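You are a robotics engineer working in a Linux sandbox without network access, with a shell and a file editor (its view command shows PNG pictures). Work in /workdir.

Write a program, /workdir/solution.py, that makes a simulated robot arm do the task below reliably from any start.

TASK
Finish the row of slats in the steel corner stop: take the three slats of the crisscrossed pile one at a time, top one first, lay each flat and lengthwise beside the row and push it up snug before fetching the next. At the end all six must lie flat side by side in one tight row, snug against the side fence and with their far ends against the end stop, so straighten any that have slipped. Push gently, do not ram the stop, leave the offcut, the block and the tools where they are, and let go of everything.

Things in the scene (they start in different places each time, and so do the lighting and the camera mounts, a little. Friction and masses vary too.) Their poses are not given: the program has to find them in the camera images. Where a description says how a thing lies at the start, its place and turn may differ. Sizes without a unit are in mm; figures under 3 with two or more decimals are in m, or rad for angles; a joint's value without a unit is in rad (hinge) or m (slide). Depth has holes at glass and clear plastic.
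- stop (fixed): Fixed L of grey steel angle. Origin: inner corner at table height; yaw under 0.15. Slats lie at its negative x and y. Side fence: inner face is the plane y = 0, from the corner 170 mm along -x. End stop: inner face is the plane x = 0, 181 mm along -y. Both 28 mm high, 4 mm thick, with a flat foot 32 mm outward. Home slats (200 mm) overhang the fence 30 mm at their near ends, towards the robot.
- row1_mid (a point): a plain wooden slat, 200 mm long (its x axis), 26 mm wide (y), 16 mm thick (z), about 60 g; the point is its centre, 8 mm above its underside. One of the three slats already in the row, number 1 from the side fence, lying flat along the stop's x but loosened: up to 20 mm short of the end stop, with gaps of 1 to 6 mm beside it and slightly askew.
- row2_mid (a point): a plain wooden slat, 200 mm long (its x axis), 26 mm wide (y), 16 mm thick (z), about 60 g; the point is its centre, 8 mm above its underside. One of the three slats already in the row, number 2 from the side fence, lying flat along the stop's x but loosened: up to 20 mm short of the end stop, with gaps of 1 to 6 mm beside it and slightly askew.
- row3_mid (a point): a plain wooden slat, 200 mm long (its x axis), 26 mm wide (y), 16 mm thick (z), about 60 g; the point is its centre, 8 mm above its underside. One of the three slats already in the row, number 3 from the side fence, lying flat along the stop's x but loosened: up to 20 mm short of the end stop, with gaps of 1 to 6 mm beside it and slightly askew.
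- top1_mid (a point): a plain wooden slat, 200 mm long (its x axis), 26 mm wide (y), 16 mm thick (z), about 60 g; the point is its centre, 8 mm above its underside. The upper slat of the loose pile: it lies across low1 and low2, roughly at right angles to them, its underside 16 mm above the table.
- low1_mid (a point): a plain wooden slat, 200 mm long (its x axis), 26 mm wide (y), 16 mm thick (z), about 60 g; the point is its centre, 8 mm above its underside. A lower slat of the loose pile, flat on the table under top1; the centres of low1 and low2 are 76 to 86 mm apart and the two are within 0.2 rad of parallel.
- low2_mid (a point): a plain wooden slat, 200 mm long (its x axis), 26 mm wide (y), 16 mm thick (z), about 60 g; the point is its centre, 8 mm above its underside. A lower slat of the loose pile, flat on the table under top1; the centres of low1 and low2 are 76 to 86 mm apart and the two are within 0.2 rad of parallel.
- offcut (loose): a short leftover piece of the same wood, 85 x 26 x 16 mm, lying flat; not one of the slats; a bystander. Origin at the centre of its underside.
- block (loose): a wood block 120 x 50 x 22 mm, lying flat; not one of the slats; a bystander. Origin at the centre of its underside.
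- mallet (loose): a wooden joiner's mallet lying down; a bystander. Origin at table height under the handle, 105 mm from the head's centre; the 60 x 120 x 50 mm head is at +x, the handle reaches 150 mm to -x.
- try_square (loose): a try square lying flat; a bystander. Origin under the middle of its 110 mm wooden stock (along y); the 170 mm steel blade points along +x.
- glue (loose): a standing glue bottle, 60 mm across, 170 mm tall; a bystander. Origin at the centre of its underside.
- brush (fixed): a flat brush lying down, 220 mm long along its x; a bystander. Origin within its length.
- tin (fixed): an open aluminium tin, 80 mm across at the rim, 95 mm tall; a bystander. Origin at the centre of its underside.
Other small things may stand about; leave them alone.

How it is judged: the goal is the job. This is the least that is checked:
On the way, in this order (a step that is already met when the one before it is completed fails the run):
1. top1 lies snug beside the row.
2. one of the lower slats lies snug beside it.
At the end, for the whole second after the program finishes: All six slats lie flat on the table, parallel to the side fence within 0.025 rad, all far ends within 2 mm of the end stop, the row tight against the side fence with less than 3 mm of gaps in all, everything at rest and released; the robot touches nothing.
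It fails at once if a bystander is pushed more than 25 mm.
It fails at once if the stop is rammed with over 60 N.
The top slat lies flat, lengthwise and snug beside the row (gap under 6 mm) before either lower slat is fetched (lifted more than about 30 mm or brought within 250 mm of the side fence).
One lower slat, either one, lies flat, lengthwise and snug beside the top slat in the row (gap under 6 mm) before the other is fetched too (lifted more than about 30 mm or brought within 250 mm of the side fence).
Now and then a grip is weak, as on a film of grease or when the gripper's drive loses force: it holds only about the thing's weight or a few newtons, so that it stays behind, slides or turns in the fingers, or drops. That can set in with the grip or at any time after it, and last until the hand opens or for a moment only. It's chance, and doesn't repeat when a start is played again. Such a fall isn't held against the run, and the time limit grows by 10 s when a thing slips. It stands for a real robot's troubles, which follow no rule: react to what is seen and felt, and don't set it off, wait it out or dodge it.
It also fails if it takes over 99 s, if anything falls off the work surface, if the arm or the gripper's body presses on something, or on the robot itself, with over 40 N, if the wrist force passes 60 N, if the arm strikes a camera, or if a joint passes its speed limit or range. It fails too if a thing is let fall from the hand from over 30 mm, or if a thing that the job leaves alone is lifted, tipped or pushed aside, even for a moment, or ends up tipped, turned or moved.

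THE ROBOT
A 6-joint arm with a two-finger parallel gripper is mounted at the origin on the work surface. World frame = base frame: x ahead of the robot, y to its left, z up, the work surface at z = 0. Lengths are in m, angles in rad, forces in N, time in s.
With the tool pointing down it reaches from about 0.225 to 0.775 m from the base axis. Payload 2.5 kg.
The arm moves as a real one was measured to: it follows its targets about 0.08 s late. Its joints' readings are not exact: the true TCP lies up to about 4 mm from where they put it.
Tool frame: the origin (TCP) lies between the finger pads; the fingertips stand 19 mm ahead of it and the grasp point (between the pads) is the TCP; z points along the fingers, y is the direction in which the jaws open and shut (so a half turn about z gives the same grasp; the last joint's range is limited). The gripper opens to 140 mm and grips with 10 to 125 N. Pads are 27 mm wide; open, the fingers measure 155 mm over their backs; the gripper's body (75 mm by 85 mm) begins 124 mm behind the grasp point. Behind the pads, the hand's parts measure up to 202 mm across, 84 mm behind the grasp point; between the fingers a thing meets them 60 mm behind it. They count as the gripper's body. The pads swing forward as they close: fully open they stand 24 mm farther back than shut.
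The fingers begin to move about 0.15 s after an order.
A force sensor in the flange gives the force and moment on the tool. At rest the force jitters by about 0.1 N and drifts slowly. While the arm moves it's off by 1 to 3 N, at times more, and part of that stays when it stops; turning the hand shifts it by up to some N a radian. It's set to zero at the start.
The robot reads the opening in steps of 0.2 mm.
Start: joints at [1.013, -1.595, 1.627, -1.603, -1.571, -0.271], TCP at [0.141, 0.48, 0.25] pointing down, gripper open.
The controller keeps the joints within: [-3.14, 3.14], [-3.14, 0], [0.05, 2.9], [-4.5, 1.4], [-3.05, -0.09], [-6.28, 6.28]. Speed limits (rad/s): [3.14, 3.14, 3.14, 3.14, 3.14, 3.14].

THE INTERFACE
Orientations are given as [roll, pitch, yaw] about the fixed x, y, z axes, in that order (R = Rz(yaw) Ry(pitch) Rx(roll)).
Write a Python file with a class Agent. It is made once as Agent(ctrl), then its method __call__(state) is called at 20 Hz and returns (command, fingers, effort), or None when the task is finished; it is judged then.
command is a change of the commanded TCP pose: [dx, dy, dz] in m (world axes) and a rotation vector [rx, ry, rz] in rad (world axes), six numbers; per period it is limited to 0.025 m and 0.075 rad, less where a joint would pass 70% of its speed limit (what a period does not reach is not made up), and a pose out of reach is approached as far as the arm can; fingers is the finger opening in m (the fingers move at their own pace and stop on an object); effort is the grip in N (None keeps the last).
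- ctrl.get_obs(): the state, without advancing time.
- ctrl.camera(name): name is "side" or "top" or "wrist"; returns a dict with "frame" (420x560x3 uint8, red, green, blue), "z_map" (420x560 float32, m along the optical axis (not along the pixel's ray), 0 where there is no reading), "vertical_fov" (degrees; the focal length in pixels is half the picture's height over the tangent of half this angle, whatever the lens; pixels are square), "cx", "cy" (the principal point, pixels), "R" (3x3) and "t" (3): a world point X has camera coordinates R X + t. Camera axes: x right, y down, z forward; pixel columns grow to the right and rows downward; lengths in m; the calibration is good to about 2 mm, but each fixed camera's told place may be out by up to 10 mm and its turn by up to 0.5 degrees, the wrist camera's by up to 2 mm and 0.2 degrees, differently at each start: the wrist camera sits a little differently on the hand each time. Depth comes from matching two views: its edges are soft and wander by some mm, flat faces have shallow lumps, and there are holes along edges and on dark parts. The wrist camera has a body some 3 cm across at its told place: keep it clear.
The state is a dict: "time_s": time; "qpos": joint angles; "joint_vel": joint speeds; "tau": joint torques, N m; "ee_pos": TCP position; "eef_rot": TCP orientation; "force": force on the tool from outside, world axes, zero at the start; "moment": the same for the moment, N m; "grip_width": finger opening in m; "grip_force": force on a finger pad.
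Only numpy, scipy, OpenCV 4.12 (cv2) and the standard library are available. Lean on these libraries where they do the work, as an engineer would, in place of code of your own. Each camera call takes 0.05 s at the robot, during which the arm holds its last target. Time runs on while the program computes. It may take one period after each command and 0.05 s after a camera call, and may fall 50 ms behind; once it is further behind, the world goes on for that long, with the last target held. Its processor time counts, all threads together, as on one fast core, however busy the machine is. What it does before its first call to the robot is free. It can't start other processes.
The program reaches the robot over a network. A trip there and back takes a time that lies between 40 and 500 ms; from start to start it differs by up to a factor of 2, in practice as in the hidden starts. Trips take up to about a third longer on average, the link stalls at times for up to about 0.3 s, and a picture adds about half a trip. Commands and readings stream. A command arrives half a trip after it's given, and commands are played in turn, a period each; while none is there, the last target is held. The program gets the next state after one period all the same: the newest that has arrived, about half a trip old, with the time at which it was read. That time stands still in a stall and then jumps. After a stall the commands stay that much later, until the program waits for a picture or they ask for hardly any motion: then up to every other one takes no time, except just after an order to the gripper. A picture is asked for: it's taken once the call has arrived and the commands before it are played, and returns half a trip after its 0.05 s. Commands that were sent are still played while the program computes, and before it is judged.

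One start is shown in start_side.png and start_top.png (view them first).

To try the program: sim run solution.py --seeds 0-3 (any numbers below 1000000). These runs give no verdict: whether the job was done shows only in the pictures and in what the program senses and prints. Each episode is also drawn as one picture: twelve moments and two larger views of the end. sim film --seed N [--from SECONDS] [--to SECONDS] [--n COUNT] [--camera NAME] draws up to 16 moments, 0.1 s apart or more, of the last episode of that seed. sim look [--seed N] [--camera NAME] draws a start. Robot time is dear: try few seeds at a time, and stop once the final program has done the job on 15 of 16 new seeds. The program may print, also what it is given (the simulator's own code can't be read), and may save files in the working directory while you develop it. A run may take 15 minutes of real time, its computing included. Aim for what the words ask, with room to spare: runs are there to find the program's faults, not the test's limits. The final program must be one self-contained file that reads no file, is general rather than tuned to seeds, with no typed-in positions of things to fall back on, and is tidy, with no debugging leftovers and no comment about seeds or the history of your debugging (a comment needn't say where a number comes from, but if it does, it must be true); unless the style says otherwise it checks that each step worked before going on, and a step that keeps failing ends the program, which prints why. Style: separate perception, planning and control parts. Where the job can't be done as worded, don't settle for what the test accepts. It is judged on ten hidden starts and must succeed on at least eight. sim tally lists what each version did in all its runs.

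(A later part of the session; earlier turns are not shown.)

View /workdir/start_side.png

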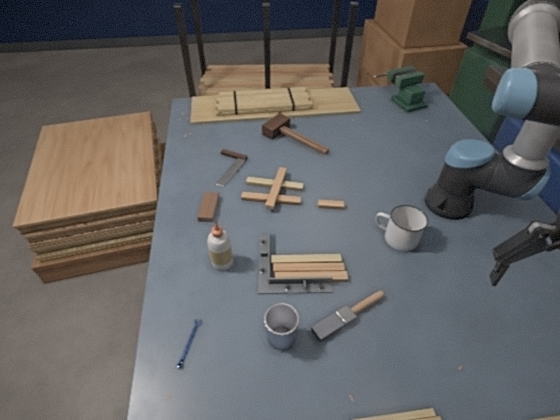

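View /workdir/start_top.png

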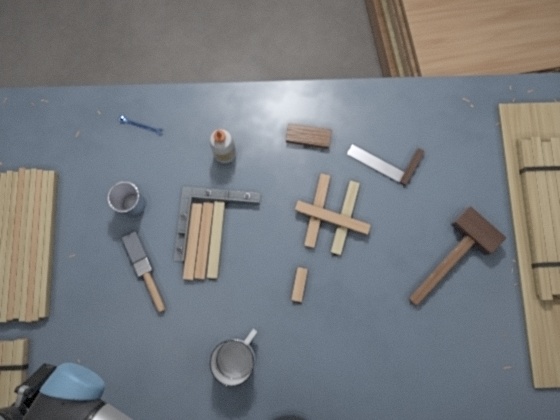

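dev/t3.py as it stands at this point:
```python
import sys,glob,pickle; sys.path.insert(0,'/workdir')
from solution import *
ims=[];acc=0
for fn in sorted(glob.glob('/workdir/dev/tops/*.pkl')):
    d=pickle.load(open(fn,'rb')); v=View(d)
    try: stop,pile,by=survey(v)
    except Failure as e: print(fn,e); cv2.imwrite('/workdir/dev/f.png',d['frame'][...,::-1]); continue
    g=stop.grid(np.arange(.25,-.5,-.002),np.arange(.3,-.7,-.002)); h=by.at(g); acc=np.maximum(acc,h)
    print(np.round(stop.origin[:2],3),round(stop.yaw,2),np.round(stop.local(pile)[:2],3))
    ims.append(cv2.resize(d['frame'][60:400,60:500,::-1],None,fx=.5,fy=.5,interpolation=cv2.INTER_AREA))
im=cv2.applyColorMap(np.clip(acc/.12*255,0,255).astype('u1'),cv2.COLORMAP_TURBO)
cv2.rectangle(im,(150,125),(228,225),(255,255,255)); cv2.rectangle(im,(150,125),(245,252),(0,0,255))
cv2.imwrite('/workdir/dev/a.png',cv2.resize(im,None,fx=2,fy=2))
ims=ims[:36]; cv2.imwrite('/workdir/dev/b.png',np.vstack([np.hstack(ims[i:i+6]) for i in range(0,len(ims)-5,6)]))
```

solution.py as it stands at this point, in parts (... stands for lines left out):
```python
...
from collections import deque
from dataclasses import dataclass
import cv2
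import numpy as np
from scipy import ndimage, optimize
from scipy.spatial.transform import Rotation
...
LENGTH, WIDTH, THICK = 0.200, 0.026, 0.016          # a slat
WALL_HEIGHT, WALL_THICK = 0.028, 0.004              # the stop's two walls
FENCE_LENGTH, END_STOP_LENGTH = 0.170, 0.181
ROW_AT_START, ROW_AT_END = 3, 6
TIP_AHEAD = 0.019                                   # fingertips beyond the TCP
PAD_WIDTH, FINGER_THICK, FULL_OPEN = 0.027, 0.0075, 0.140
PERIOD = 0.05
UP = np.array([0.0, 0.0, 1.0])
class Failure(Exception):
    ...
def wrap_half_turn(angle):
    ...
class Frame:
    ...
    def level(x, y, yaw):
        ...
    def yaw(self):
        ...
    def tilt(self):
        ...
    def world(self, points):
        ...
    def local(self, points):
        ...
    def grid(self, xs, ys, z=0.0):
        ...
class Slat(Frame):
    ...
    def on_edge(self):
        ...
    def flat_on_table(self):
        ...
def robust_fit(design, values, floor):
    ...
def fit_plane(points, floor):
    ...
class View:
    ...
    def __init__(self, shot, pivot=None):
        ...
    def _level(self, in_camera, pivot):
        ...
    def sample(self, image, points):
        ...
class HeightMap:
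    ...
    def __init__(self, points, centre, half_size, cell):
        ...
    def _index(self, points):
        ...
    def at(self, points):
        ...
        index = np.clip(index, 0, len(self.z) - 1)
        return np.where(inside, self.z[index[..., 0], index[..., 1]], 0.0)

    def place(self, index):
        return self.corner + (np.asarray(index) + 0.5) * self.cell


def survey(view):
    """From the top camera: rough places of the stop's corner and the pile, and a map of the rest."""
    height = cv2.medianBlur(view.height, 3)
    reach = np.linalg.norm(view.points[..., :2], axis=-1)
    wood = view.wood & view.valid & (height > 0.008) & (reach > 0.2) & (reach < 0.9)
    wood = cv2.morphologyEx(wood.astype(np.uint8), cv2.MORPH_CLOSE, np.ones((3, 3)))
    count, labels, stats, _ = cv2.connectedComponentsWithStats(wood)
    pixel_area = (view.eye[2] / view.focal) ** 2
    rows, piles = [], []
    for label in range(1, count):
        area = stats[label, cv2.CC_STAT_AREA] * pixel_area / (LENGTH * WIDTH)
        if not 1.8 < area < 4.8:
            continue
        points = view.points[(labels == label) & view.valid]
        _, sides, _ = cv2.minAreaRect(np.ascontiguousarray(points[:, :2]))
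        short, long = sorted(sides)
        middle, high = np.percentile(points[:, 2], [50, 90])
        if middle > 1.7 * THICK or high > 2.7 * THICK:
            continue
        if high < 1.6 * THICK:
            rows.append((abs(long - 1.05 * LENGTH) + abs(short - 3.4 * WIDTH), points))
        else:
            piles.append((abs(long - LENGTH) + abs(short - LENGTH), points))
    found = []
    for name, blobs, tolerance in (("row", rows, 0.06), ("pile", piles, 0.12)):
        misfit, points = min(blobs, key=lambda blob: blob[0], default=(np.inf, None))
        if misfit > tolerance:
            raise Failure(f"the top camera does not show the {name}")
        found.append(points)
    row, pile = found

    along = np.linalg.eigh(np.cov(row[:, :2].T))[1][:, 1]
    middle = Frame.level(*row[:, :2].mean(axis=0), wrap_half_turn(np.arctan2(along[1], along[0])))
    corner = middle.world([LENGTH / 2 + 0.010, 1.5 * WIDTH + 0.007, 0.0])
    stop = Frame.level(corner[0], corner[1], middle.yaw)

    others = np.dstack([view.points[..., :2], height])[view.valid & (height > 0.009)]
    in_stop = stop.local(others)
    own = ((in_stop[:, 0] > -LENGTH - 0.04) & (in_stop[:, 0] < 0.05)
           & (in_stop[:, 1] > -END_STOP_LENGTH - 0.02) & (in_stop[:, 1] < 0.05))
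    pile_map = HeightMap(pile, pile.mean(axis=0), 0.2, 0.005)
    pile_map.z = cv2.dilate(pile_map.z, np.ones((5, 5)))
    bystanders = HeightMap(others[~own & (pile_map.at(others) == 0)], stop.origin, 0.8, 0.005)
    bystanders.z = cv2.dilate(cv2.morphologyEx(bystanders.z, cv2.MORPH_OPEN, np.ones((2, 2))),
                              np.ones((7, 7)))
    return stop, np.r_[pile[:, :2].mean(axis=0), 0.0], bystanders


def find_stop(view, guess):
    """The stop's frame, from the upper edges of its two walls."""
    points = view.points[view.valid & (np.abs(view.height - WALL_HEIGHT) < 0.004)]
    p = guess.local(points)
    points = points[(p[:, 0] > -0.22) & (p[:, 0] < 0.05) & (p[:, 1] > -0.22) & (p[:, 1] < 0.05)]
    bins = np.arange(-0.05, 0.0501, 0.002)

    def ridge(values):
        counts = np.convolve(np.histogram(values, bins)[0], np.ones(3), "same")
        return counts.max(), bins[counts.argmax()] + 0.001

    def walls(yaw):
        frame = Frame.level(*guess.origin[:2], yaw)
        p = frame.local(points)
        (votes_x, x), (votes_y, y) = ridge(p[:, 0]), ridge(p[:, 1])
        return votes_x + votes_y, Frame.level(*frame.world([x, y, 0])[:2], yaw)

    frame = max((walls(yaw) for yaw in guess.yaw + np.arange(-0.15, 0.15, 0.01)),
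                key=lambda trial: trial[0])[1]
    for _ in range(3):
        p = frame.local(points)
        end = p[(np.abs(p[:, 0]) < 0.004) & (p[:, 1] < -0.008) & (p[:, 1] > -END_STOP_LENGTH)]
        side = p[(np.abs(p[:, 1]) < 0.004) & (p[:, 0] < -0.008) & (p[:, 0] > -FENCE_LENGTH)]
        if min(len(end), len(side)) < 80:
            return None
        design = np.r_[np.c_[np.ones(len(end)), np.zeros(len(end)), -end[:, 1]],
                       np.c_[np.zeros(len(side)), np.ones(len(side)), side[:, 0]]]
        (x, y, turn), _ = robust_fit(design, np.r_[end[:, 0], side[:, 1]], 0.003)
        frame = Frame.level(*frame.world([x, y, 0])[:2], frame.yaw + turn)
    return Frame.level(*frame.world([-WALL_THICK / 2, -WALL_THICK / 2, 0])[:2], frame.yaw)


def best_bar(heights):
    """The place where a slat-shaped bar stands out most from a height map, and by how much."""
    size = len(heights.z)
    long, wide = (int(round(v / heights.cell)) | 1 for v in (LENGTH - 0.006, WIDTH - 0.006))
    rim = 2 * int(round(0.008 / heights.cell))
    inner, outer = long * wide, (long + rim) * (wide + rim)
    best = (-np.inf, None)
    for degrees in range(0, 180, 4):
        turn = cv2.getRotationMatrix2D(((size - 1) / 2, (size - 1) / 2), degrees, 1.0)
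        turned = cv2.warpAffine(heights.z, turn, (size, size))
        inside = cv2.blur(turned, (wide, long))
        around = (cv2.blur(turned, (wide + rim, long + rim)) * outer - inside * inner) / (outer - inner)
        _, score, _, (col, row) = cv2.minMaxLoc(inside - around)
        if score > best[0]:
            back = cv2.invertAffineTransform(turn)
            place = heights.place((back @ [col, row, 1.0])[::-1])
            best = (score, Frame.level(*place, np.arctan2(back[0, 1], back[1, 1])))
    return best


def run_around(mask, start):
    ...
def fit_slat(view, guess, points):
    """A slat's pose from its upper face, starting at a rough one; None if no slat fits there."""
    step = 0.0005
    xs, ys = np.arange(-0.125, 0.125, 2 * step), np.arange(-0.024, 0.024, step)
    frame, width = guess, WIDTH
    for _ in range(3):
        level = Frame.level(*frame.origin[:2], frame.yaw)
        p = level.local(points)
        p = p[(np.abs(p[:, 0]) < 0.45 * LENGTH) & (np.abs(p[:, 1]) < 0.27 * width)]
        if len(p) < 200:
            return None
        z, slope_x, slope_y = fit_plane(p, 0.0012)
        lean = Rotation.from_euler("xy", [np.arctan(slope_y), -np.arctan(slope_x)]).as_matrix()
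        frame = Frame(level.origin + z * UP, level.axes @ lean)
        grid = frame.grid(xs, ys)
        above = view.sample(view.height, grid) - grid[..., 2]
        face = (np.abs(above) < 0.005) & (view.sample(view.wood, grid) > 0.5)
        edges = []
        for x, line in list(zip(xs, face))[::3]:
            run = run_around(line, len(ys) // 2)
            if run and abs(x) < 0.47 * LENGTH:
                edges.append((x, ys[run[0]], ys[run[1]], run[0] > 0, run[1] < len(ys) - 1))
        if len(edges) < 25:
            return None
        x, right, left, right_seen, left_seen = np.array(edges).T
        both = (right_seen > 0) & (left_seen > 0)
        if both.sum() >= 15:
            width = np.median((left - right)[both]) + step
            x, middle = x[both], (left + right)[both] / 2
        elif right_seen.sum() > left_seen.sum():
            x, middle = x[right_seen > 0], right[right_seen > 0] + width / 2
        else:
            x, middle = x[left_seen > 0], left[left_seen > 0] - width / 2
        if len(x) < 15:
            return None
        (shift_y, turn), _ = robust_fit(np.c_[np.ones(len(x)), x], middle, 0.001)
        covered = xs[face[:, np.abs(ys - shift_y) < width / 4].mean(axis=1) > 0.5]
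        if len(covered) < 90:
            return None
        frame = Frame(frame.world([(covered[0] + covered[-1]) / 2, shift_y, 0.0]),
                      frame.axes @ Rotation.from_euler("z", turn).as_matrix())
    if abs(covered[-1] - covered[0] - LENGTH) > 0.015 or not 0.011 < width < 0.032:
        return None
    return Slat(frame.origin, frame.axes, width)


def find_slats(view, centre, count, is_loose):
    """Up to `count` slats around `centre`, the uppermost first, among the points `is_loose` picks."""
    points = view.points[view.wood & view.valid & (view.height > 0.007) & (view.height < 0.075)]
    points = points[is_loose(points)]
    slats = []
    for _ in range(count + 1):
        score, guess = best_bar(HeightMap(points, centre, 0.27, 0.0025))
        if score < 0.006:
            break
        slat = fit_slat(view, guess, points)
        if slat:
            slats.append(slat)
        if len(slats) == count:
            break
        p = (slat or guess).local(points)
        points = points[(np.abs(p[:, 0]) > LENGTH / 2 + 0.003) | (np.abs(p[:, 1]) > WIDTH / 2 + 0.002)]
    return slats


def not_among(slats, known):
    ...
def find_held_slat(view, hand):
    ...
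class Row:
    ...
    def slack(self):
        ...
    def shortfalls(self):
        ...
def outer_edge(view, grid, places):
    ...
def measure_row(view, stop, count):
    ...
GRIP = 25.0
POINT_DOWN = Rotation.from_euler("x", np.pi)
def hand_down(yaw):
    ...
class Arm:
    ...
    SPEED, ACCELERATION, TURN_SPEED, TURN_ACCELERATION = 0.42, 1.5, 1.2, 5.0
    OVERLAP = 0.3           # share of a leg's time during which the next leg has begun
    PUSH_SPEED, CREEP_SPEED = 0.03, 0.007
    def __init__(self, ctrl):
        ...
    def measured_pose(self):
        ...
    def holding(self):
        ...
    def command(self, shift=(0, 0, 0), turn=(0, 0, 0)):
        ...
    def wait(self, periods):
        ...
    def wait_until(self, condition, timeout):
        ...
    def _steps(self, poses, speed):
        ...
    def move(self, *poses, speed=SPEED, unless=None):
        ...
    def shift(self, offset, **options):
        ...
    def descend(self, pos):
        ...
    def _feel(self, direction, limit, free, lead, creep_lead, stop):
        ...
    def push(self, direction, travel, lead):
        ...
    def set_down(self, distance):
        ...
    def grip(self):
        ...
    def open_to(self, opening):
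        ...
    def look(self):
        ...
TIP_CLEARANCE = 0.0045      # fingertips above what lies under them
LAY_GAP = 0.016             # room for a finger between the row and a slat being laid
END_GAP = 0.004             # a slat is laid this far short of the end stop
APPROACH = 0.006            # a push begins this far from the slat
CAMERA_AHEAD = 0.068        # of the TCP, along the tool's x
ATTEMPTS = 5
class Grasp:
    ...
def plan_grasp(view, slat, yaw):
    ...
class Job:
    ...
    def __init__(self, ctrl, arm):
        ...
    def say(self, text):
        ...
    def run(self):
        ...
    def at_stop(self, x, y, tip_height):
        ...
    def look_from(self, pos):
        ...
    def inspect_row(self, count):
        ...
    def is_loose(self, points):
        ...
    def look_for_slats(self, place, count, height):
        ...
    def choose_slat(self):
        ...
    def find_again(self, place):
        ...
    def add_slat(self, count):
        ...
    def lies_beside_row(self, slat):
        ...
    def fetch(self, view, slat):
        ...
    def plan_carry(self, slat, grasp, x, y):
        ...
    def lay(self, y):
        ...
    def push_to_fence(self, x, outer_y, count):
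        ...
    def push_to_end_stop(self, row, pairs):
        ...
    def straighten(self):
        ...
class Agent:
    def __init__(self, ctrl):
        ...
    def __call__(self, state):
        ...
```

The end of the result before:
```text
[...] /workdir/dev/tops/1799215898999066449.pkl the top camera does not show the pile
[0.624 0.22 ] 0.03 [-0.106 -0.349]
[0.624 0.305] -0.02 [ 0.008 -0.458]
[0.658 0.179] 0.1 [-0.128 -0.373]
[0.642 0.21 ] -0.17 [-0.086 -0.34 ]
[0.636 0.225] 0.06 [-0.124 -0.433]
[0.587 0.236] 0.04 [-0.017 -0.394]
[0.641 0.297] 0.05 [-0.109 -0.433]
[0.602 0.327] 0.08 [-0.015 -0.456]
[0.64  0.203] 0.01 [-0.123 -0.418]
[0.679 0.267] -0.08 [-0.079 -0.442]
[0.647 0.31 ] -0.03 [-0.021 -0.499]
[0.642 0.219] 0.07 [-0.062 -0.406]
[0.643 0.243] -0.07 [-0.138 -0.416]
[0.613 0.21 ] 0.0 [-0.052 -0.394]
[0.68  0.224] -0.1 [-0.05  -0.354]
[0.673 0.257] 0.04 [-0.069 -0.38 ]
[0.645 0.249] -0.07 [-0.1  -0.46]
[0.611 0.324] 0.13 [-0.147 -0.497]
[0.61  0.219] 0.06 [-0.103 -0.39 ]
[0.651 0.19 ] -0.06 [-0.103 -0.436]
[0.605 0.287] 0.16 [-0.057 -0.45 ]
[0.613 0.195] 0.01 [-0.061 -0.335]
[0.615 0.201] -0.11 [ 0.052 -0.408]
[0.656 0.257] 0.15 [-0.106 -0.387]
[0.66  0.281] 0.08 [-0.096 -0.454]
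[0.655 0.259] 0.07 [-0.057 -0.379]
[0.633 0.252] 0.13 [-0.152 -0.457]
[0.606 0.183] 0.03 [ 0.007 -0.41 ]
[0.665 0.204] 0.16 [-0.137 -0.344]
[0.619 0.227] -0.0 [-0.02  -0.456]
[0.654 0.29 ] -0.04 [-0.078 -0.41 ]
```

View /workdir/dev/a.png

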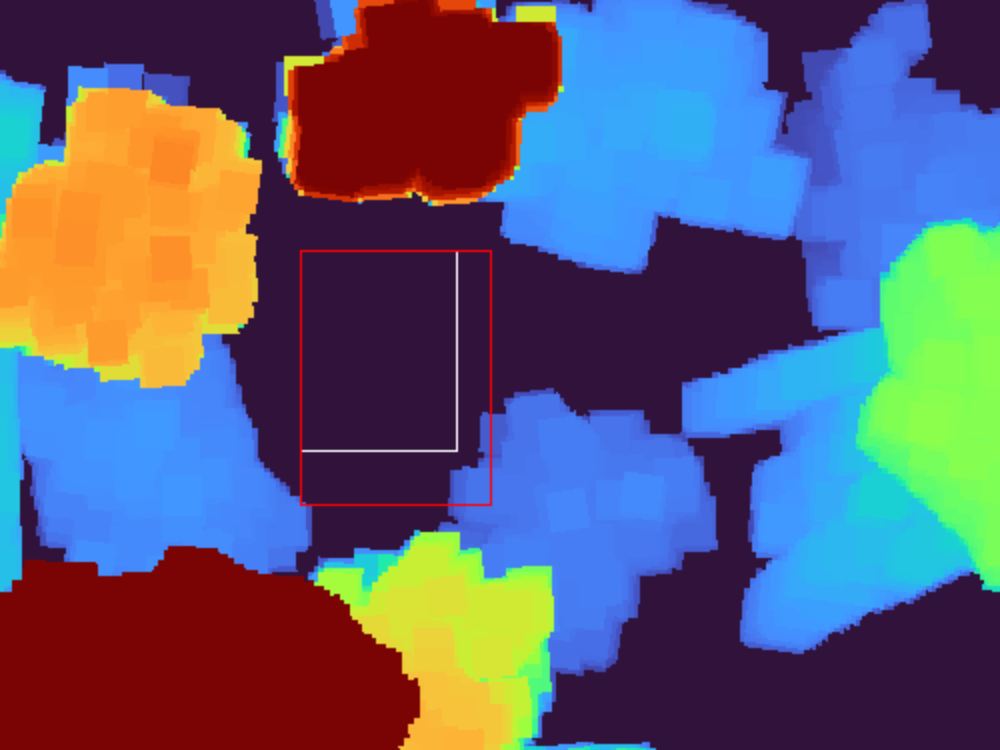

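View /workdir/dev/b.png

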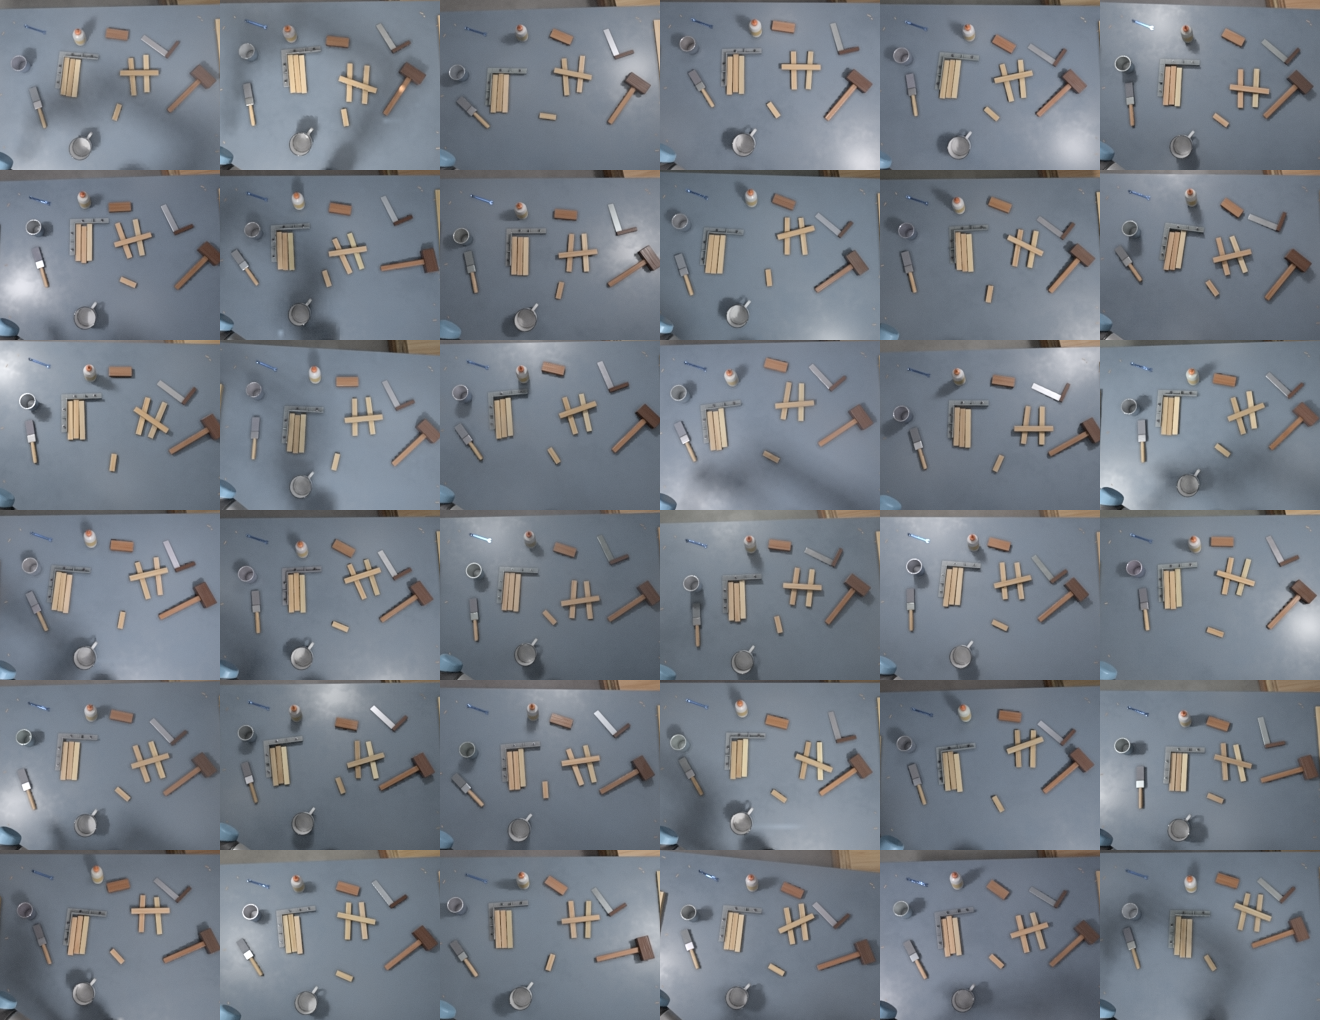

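```bash
cd /workdir; cat > dev/t4.py <<'E'
import sys,glob,pickle; sys.path.insert(0,'/workdir')
from solution import *
fs=sorted(glob.glob('/workdir/dev/tops/*.pkl'));o=[]
for i in (8,1,28,30):
    d=pickle.load(open(fs[i],'rb')); v=View(d); c=cv2.blur(d['frame'].astype('f4'),(2,2))
    hue=(c[...,1]-c[...,2])/(c[...,0]-c[...,2]+1e-3)
    a=cv2.applyColorMap(np.clip(hue*255,0,255).astype('u1'),cv2.COLORMAP_TURBO); a[~v.wood]=0
    h=cv2.applyColorMap(np.clip(cv2.medianBlur(v.height,3)/.05*255,0,255).astype('u1'),cv2.COLORMAP_TURBO)
    o.append(np.hstack([x[110:320,150:500] for x in (d['frame'][...,::-1],a,h)]))
cv2.imwrite('dev/a.png',cv2.resize(np.vstack(o),None,fx=1.4,fy=1.4))
E
python3 dev/t4.py
```

View /workdir/dev/a.png

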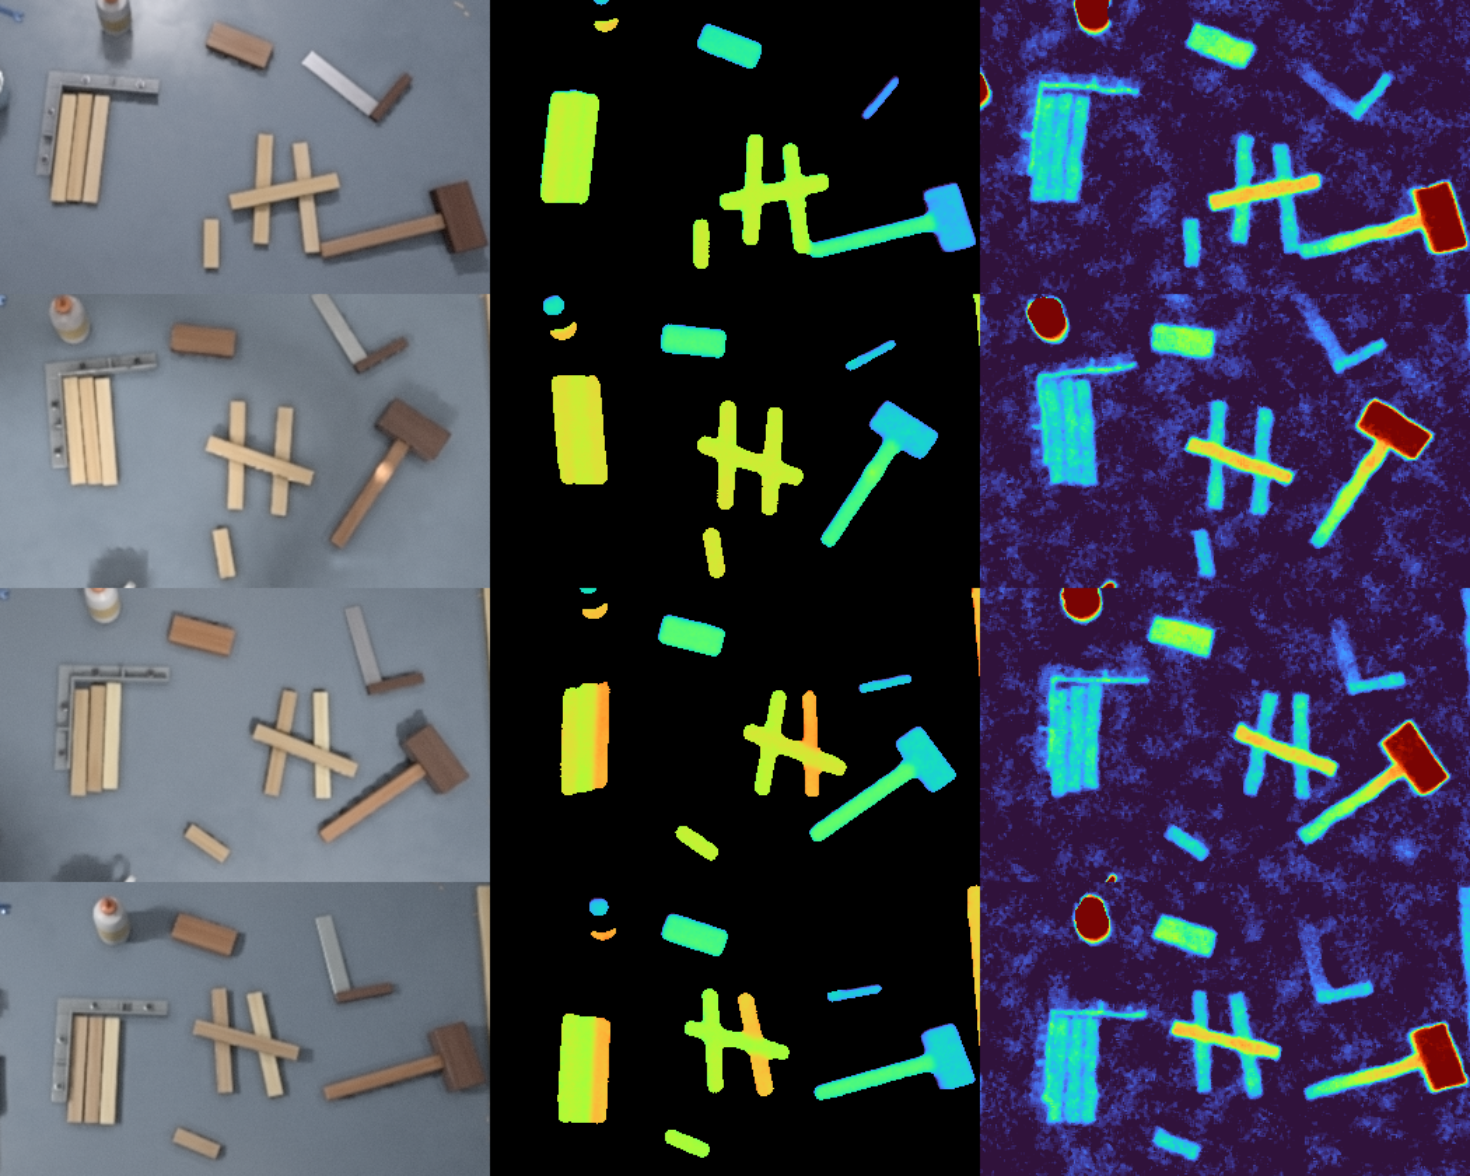

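```bash
cd /workdir; python3 - <<'E'
s=open('solution.py').read()
def rep(a,b):
    global s
    assert s.count(a)==1,a
    s=s.replace(a,b)
a=s.index("def survey"); b=s.index("def find_stop")
s=s[:a]+'''def within_slat(frame, points, margin):
    p = frame.local(points)
    return (np.abs(p[:, 0]) < LENGTH / 2 + margin) & (np.abs(p[:, 1]) < WIDTH / 2 + margin)


def best_blob(name, points, mask, length, width, height):
    """A level frame on the patch of `mask` whose size is most like the given one."""
    mask = cv2.morphologyEx(mask.astype(np.uint8), cv2.MORPH_CLOSE, np.ones((3, 3)))
    mask = cv2.morphologyEx(mask, cv2.MORPH_OPEN, np.ones((3, 3)))
    count, labels, stats, _ = cv2.connectedComponentsWithStats(mask)
    best = (0.07, None)
    for label in np.flatnonzero(stats[1:, cv2.CC_STAT_AREA] > 200) + 1:
        patch = points[(labels == label) & (points[..., 2] > 0.004)]
        centre = patch[:, :2].mean(axis=0)
        variances, axes = np.linalg.eigh(np.cov(patch[:, :2].T))
        misfit = (np.abs(np.sqrt(12 * variances) - (width, length)).sum()
                  + 3 * abs(np.median(patch[:, 2]) - height))
        if misfit < best[0]:
            best = (misfit, Frame.level(*centre, wrap_half_turn(np.arctan2(axes[1, 1], axes[0, 1]))))
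    if best[1] is None:
        raise Failure(f"the top camera does not show {name}")
    return best[1]


def survey(view):
    """From the top camera: rough places of the stop and the pile, and a map of the other things."""
    height = cv2.medianBlur(view.height, 3)
    points = np.dstack([view.points[..., :2], np.where(view.valid, height, 0)])
    reach = np.linalg.norm(points[..., :2], axis=-1)
    wood = view.wood & view.valid & (height > THICK / 2) & (reach > 0.2) & (reach < 0.9)

    row = best_blob("the row", points, wood, LENGTH + 0.005, ROW_AT_START * WIDTH + 0.008, THICK)
    corner = row.world([LENGTH / 2 + 0.010, ROW_AT_START * WIDTH / 2 + 0.007, 0.0])
    stop = Frame.level(corner[0], corner[1], row.yaw)
    others = points[points[..., 2] > 0.009]
    x, y, _ = stop.local(others).T
    others = others[(x < -LENGTH - 0.04) | (x > 0.05) | (y < -END_STOP_LENGTH - 0.02) | (y > 0.05)]

    upper = wood & (np.abs(height - 2 * THICK) < THICK / 2)
    pile = [best_blob("the pile", points, upper, LENGTH, WIDTH, 2 * THICK)]
    lower = points[wood]
    for _ in range(2):
        lower = lower[~within_slat(pile[-1], lower, 0.005)]
        clipped = np.minimum(lower, [np.inf, np.inf, THICK])
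        pile.append(best_bar(HeightMap(clipped, pile[0].origin, 0.15, 0.004))[1])
    for slat in pile:
        others = others[~within_slat(slat, others, 0.012)]

    bystanders = HeightMap(others, stop.origin, 0.8, 0.005)
    solid = cv2.morphologyEx(bystanders.z, cv2.MORPH_OPEN, np.ones((2, 2)))
    bystanders.z = cv2.dilate(solid, np.ones((7, 7)))      # widened by the camera's possible error
    return stop, np.mean([slat.origin for slat in pile], axis=0), bystanders


'''+s[b:]
rep("""        p = (slat or guess).local(points)
        points = points[(np.abs(p[:, 0]) > LENGTH / 2 + 0.003) | (np.abs(p[:, 1]) > WIDTH / 2 + 0.002)]
""","""        points = points[~within_slat(slat or guess, points, 0.0025)]
""")
rep("""        covered = xs[face[:, np.abs(ys - shift_y) < width / 4].mean(axis=1) > 0.5]
        if len(covered) < 90:
            return None
        frame = Frame(frame.world([(covered[0] + covered[-1]) / 2, shift_y, 0.0]),
                      frame.axes @ Rotation.from_euler("z", turn).as_matrix())
    if abs(covered[-1] - covered[0] - LENGTH) > 0.015 or not 0.011 < width < 0.032:
        return None
""","""        strip = np.abs(ys - shift_y) < width / 4
        ends = run_around((face | (above > 0))[:, strip].mean(axis=1) > 0.5, len(xs) // 2)
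        if ends is None:
            return None
        back, front = xs[list(ends)]
        runs_on = front - back > LENGTH + 0.01      # something touches an end
        frame = Frame(frame.world([0.0 if runs_on else (back + front) / 2, shift_y, 0.0]),
                      frame.axes @ Rotation.from_euler("z", turn).as_matrix())
    if front - back < LENGTH - 0.015 or not 0.011 < width < 0.032:
        return None
""")
rep("count, labels, stats, _ =","_, labels, stats, _ =")
open('solution.py','w').write(s)
E
cat > dev/t5.py <<'E'
import sys,glob,pickle,time; sys.path.insert(0,'/workdir')
import solution
from solution import *
ims=[]
shots=[pickle.load(open(fn,'rb')) for fn in sorted(glob.glob('/workdir/dev/tops/*.pkl'))]
for d in shots:
    t=time.process_time();v=View(d); stop,pile,by=survey(v); t=time.process_time()-t
    im=d['frame'][...,::-1].copy(); m=by.at(v.points)>0; im[m]=im[m]//2+np.uint8([0,0,120])
    ims.append(cv2.resize(im[70:330,130:500],None,fx=.7,fy=.7,interpolation=cv2.INTER_AREA))
print(t)
cv2.imwrite('/workdir/dev/b.png',np.vstack([np.hstack(ims[i:i+5]) for i in range(0,40,5)]))
for fn in sorted(glob.glob('/workdir/dev/logs/*.pkl')):
    pics,_=pickle.load(open(fn,'rb')); stop,pile,by=survey(View(pics[0][1])); s=find_stop(View(pics[1][1],pics[1][2]['ee_pos']),stop)
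    sl=find_slats(View(pics[2][1],pics[2][2]['ee_pos']),pile,3,lambda p:(by.at(p)+.004<p[:,2])&(s.local(p)[:,1]<-.12))
    print(np.round(s.local(stop.origin)[:2]*1e3),round(s.yaw-stop.yaw,3),[(np.round(x.origin*1e3,1).tolist(),round(float(x.width)*1e3,1)) for x in sl])
E
python3 dev/t5.py
```

View /workdir/dev/b.png

```text
0.061127404000000496
[3. 3.] 0.018 [([596.7, -196.8, 31.9], 24.5), ([569.7, -233.9, 16.0], 25.5), ([580.0, -158.1, 16.1], 26.0)]
[4. 8.] -0.014 [([540.9, -158.4, 32.0], 24.0), ([552.0, -193.1, 16.0], 24.5), ([533.8, -119.4, 16.0], 25.5)]
[-5. 18.] -0.081 [([549.4, -216.7, 32.0], 24.5), ([537.4, -259.9, 16.1], 26.0), ([543.0, -176.7, 16.1], 26.0)]
[-3.  5.] 0.003 [([585.5, -201.0, 31.9], 24.5), ([590.8, -165.7, 16.1], 25.5), ([564.2, -242.8, 16.0], 25.5)]
[-8.  6.] -0.026 [([568.6, -205.1, 32.1], 24.5), ([595.8, -240.7, 16.0], 25.5), ([570.2, -161.2, 16.1], 26.0)]
[-5.  8.] -0.073 [([475.2, -139.5, 32.1], 25.0), ([505.0, -178.4, 16.0], 25.3), ([492.5, -95.6, 16.1], 26.0)]
[7. 0.] 0.002 [([585.5, -172.4, 32.0], 24.5), ([586.3, -208.9, 16.1], 25.0), ([575.1, -132.3, 16.1], 26.0)]
[ 3. 17.] -0.064 [([592.7, -210.3, 32.0], 24.5), ([572.8, -253.3, 15.9], 25.0), ([576.3, -175.8, 16.1], 25.5)]
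[-0.  4.] 0.032 [([508.6, -155.8, 31.9], 24.8), ([533.5, -195.8, 16.0], 25.0), ([506.5, -116.7, 16.1], 26.0)]
```

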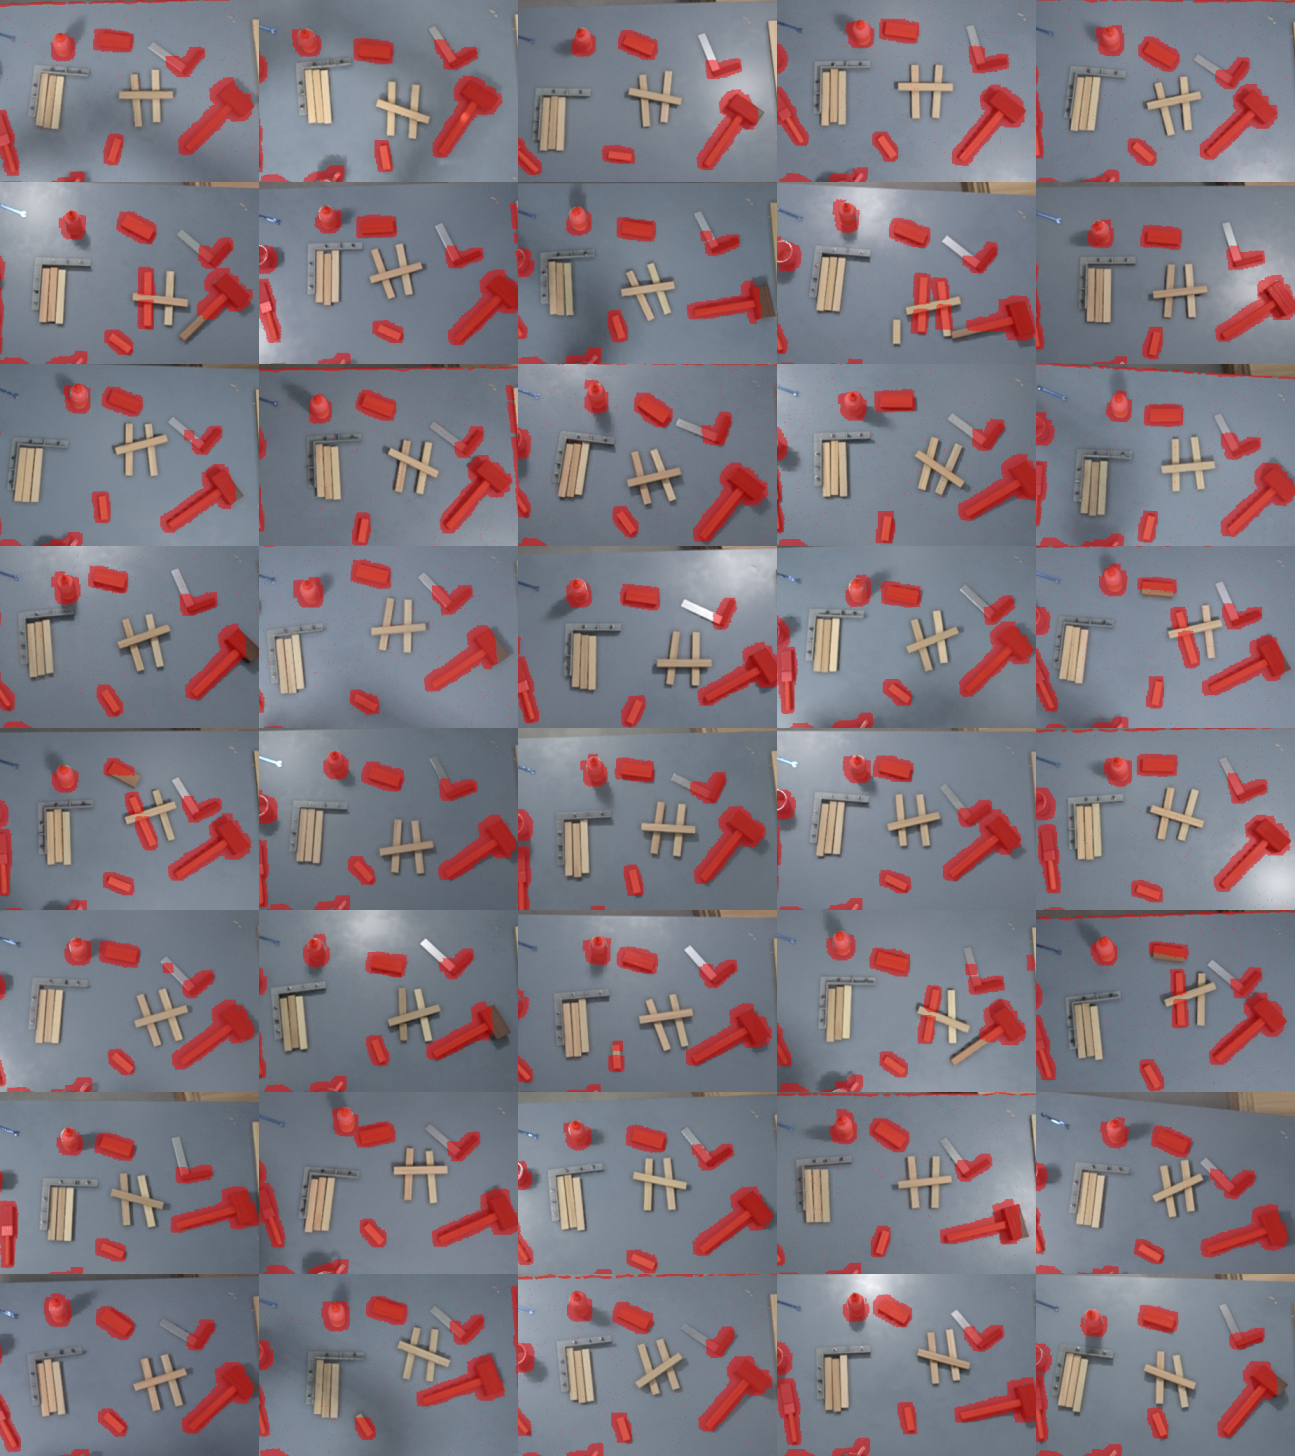

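```bash
cd /workdir; python3 - <<'E'
s=open('solution.py').read()
def rep(a,b):
    global s
    assert s.count(a)==1,a
    s=s.replace(a,b)
rep("""        inside = cv2.blur(turned, (wide, long))
        around = (cv2.blur(turned, (wide + rim, long + rim)) * outer - inside * inner) / (outer - inner)
""","""        inside = cv2.blur(turned, (wide, long), borderType=cv2.BORDER_CONSTANT)
        both = cv2.blur(turned, (wide + rim, long + rim), borderType=cv2.BORDER_CONSTANT)
        around = (both * outer - inside * inner) / (outer - inner)
""")
rep("""        centre = patch[:, :2].mean(axis=0)
        variances, axes = np.linalg.eigh(np.cov(patch[:, :2].T))
        misfit = (np.abs(np.sqrt(12 * variances) - (width, length)).sum()
                  + 3 * abs(np.median(patch[:, 2]) - height))
        if misfit < best[0]:
            best = (misfit, Frame.level(*centre, wrap_half_turn(np.arctan2(axes[1, 1], axes[0, 1]))))
""","""        centre, sides, degrees = cv2.minAreaRect(np.ascontiguousarray(patch[:, :2]))
        misfit = (abs(max(sides) - length) + abs(min(sides) - width)
                  + 3 * abs(np.median(patch[:, 2]) - height))
        if misfit < best[0]:
            yaw = np.radians(degrees + (90 if sides[1] > sides[0] else 0))
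            best = (misfit, Frame.level(*centre, wrap_half_turn(yaw)))
""")
rep("LENGTH + 0.005, ROW_AT_START * WIDTH + 0.008","LENGTH + 0.01, ROW_AT_START * WIDTH + 0.01")
open('solution.py','w').write(s)
open('dev/solution_dbg.py','w').write(s.replace("        if misfit < best[0]:","        if misfit<.12: print(name[4:],round(misfit*1e3),end='; ')\n        if misfit < best[0]:"))
E
sed -i 's/^from solution import/from solution_dbg import/' dev/t5.py; python3 dev/t5.py
```

View /workdir/dev/b.png

```text
row 107; row 11; row 82; pile 88; pile 19; pile 79; pile 104; row 10; row 103; row 98; pile 80; pile 9; pile 59; row 108; row 8; row 109; pile 7; pile 48; pile 70; pile 92; row 107; row 11; row 103; pile 15; pile 30; pile 55; pile 113; row 10; row 106; row 67; pile 52; pile 11; pile 63; pile 102; row 13; row 100; row 60; pile 94; pile 59; pile 11; pile 114; row 116; row 11; pile 9; pile 48; pile 38; pile 108; row 9; row 92; row 68; pile 43; pile 14; pile 45; row 7; pile 77; pile 5; pile 48; pile 104; row 94; row 12; pile 116; pile 10; pile 62; pile 81; row 96; row 7; pile 10; pile 45; pile 42; row 83; row 14; pile 12; pile 85; pile 37; pile 58; row 12; row 108; row 64; pile 10; pile 39; pile 118; row 85; row 9; pile 47; pile 14; pile 37; pile 100; row 14; row 111; pile 10; pile 71; pile 54; pile 89; row 96; row 8; row 106; pile 13; pile 16; pile 66; row 95; row 8; pile 60; pile 15; pile 76; pile 105; row 6; pile 31; pile 12; pile 67; pile 83; row 120; row 11; pile 2; pile 33; pile 39; pile 111; row 9; pile 10; pile 22; pile 76; pile 97; row 109; row 9; row 110; pile 12; pile 112; pile 49; pile 65; row 10; row 96; pile 25; pile 29; pile 8; pile 96; row 105; row 10; row 115; pile 9; pile 31; pile 40; pile 82; row 95; row 15; row 114; pile 28; pile 8; pile 52; pile 74; row 106; row 8; pile 9; pile 20; pile 16; pile 97; row 15; row 101; pile 8; pile 31; pile 89; pile 84; row 91; row 13; pile 11; pile 34; pile 84; row 104; row 9; row 78; pile 36; pile 15; pile 52; pile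 98; row 10; row 92; pile 84; pile 15; pile 78; pile 76; row 87; row 14; pile 11; pile 104; pile 64; pile 96; row 101; row 11; pile 7; pile 75; pile 115; row 14; pile 16; pile 58; pile 90; pile 104; row 91; row 13; pile 10; pile 58; pile 93; pile 87; row 109; row 15; row 75; pile 35; pile 16; pile 68; pile 104; row 96; row 9; row 63; pile 8; pile 96; pile 77; row 103; row 15; row 105; pile 42; pile 6; pile 50; row 95; row 14; row 80; pile 7; pile 45; pile 40; pile 100; row 82; row 18; pile 8; pile 57; pile 108; row 80; row 15; pile 67; pile 13; pile 66; pile 103; row 100; row 10; row 80; pile 16; pile 84; pile 69; pile 103; 0.08574740899999966
row 92; row 14; pile 11; pile 69; pile 89; [6. 4.] 0.009 [([596.6, -196.7, 31.9], 24.5), ([569.7, -233.9, 16.0], 25.5), ([580.5, -158.0, 16.1], 26.0)]
row 6; row 92; row 63; pile 8; pile 58; pile 36; pile 119; [8. 6.] 0.009 [([540.9, -158.3, 32.0], 24.0), ([552.2, -193.1, 16.0], 24.5), ([533.3, -119.5, 16.0], 25.5)]
row 12; row 98; row 65; pile 49; pile 14; pile 51; pile 103; [-2. 11.] -0.008 [([549.4, -216.6, 32.0], 24.3), ([537.2, -259.8, 16.0], 25.8), ([542.8, -176.7, 16.1], 26.0)]
row 92; row 14; row 80; pile 93; pile 13; pile 35; [-1.  5.] -0.001 [([585.5, -200.8, 31.9], 24.5), ([590.6, -165.6, 16.1], 25.5), ([564.1, -242.7, 16.0], 25.5)]
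row 91; row 16; pile 7; pile 14; pile 81; [-3.  4.] -0.0 [([568.5, -204.9, 32.1], 24.5), ([595.9, -240.7, 16.0], 25.5), ([570.6, -161.1, 16.1], 26.0)]
row 13; row 113; row 57; pile 118; pile 9; pile 41; [3. 0.] -0.007 [([475.2, -139.1, 32.1], 25.0), ([505.6, -178.5, 16.0], 25.5), ([492.7, -95.6, 16.1], 26.0)]
row 6; row 106; pile 13; pile 52; pile 86; [8. 0.] -0.003 [([585.6, -172.8, 32.0], 24.5), ([586.5, -208.8, 16.1], 25.0), ([575.1, -132.3, 16.1], 26.0)]
row 117; row 16; pile 12; pile 59; pile 59; [13.  9.] 0.002 [([592.8, -210.7, 32.0], 24.5), ([572.9, -253.3, 15.9], 25.0), ([576.7, -175.8, 16.1], 25.5)]
row 109; row 14; pile 10; pile 32; pile 55; pile 85; [-1.  6.] 0.009 [([508.6, -155.8, 31.9], 24.8), ([533.5, -195.8, 16.0], 25.0), ([506.7, -116.7, 16.1], 26.0)]
```

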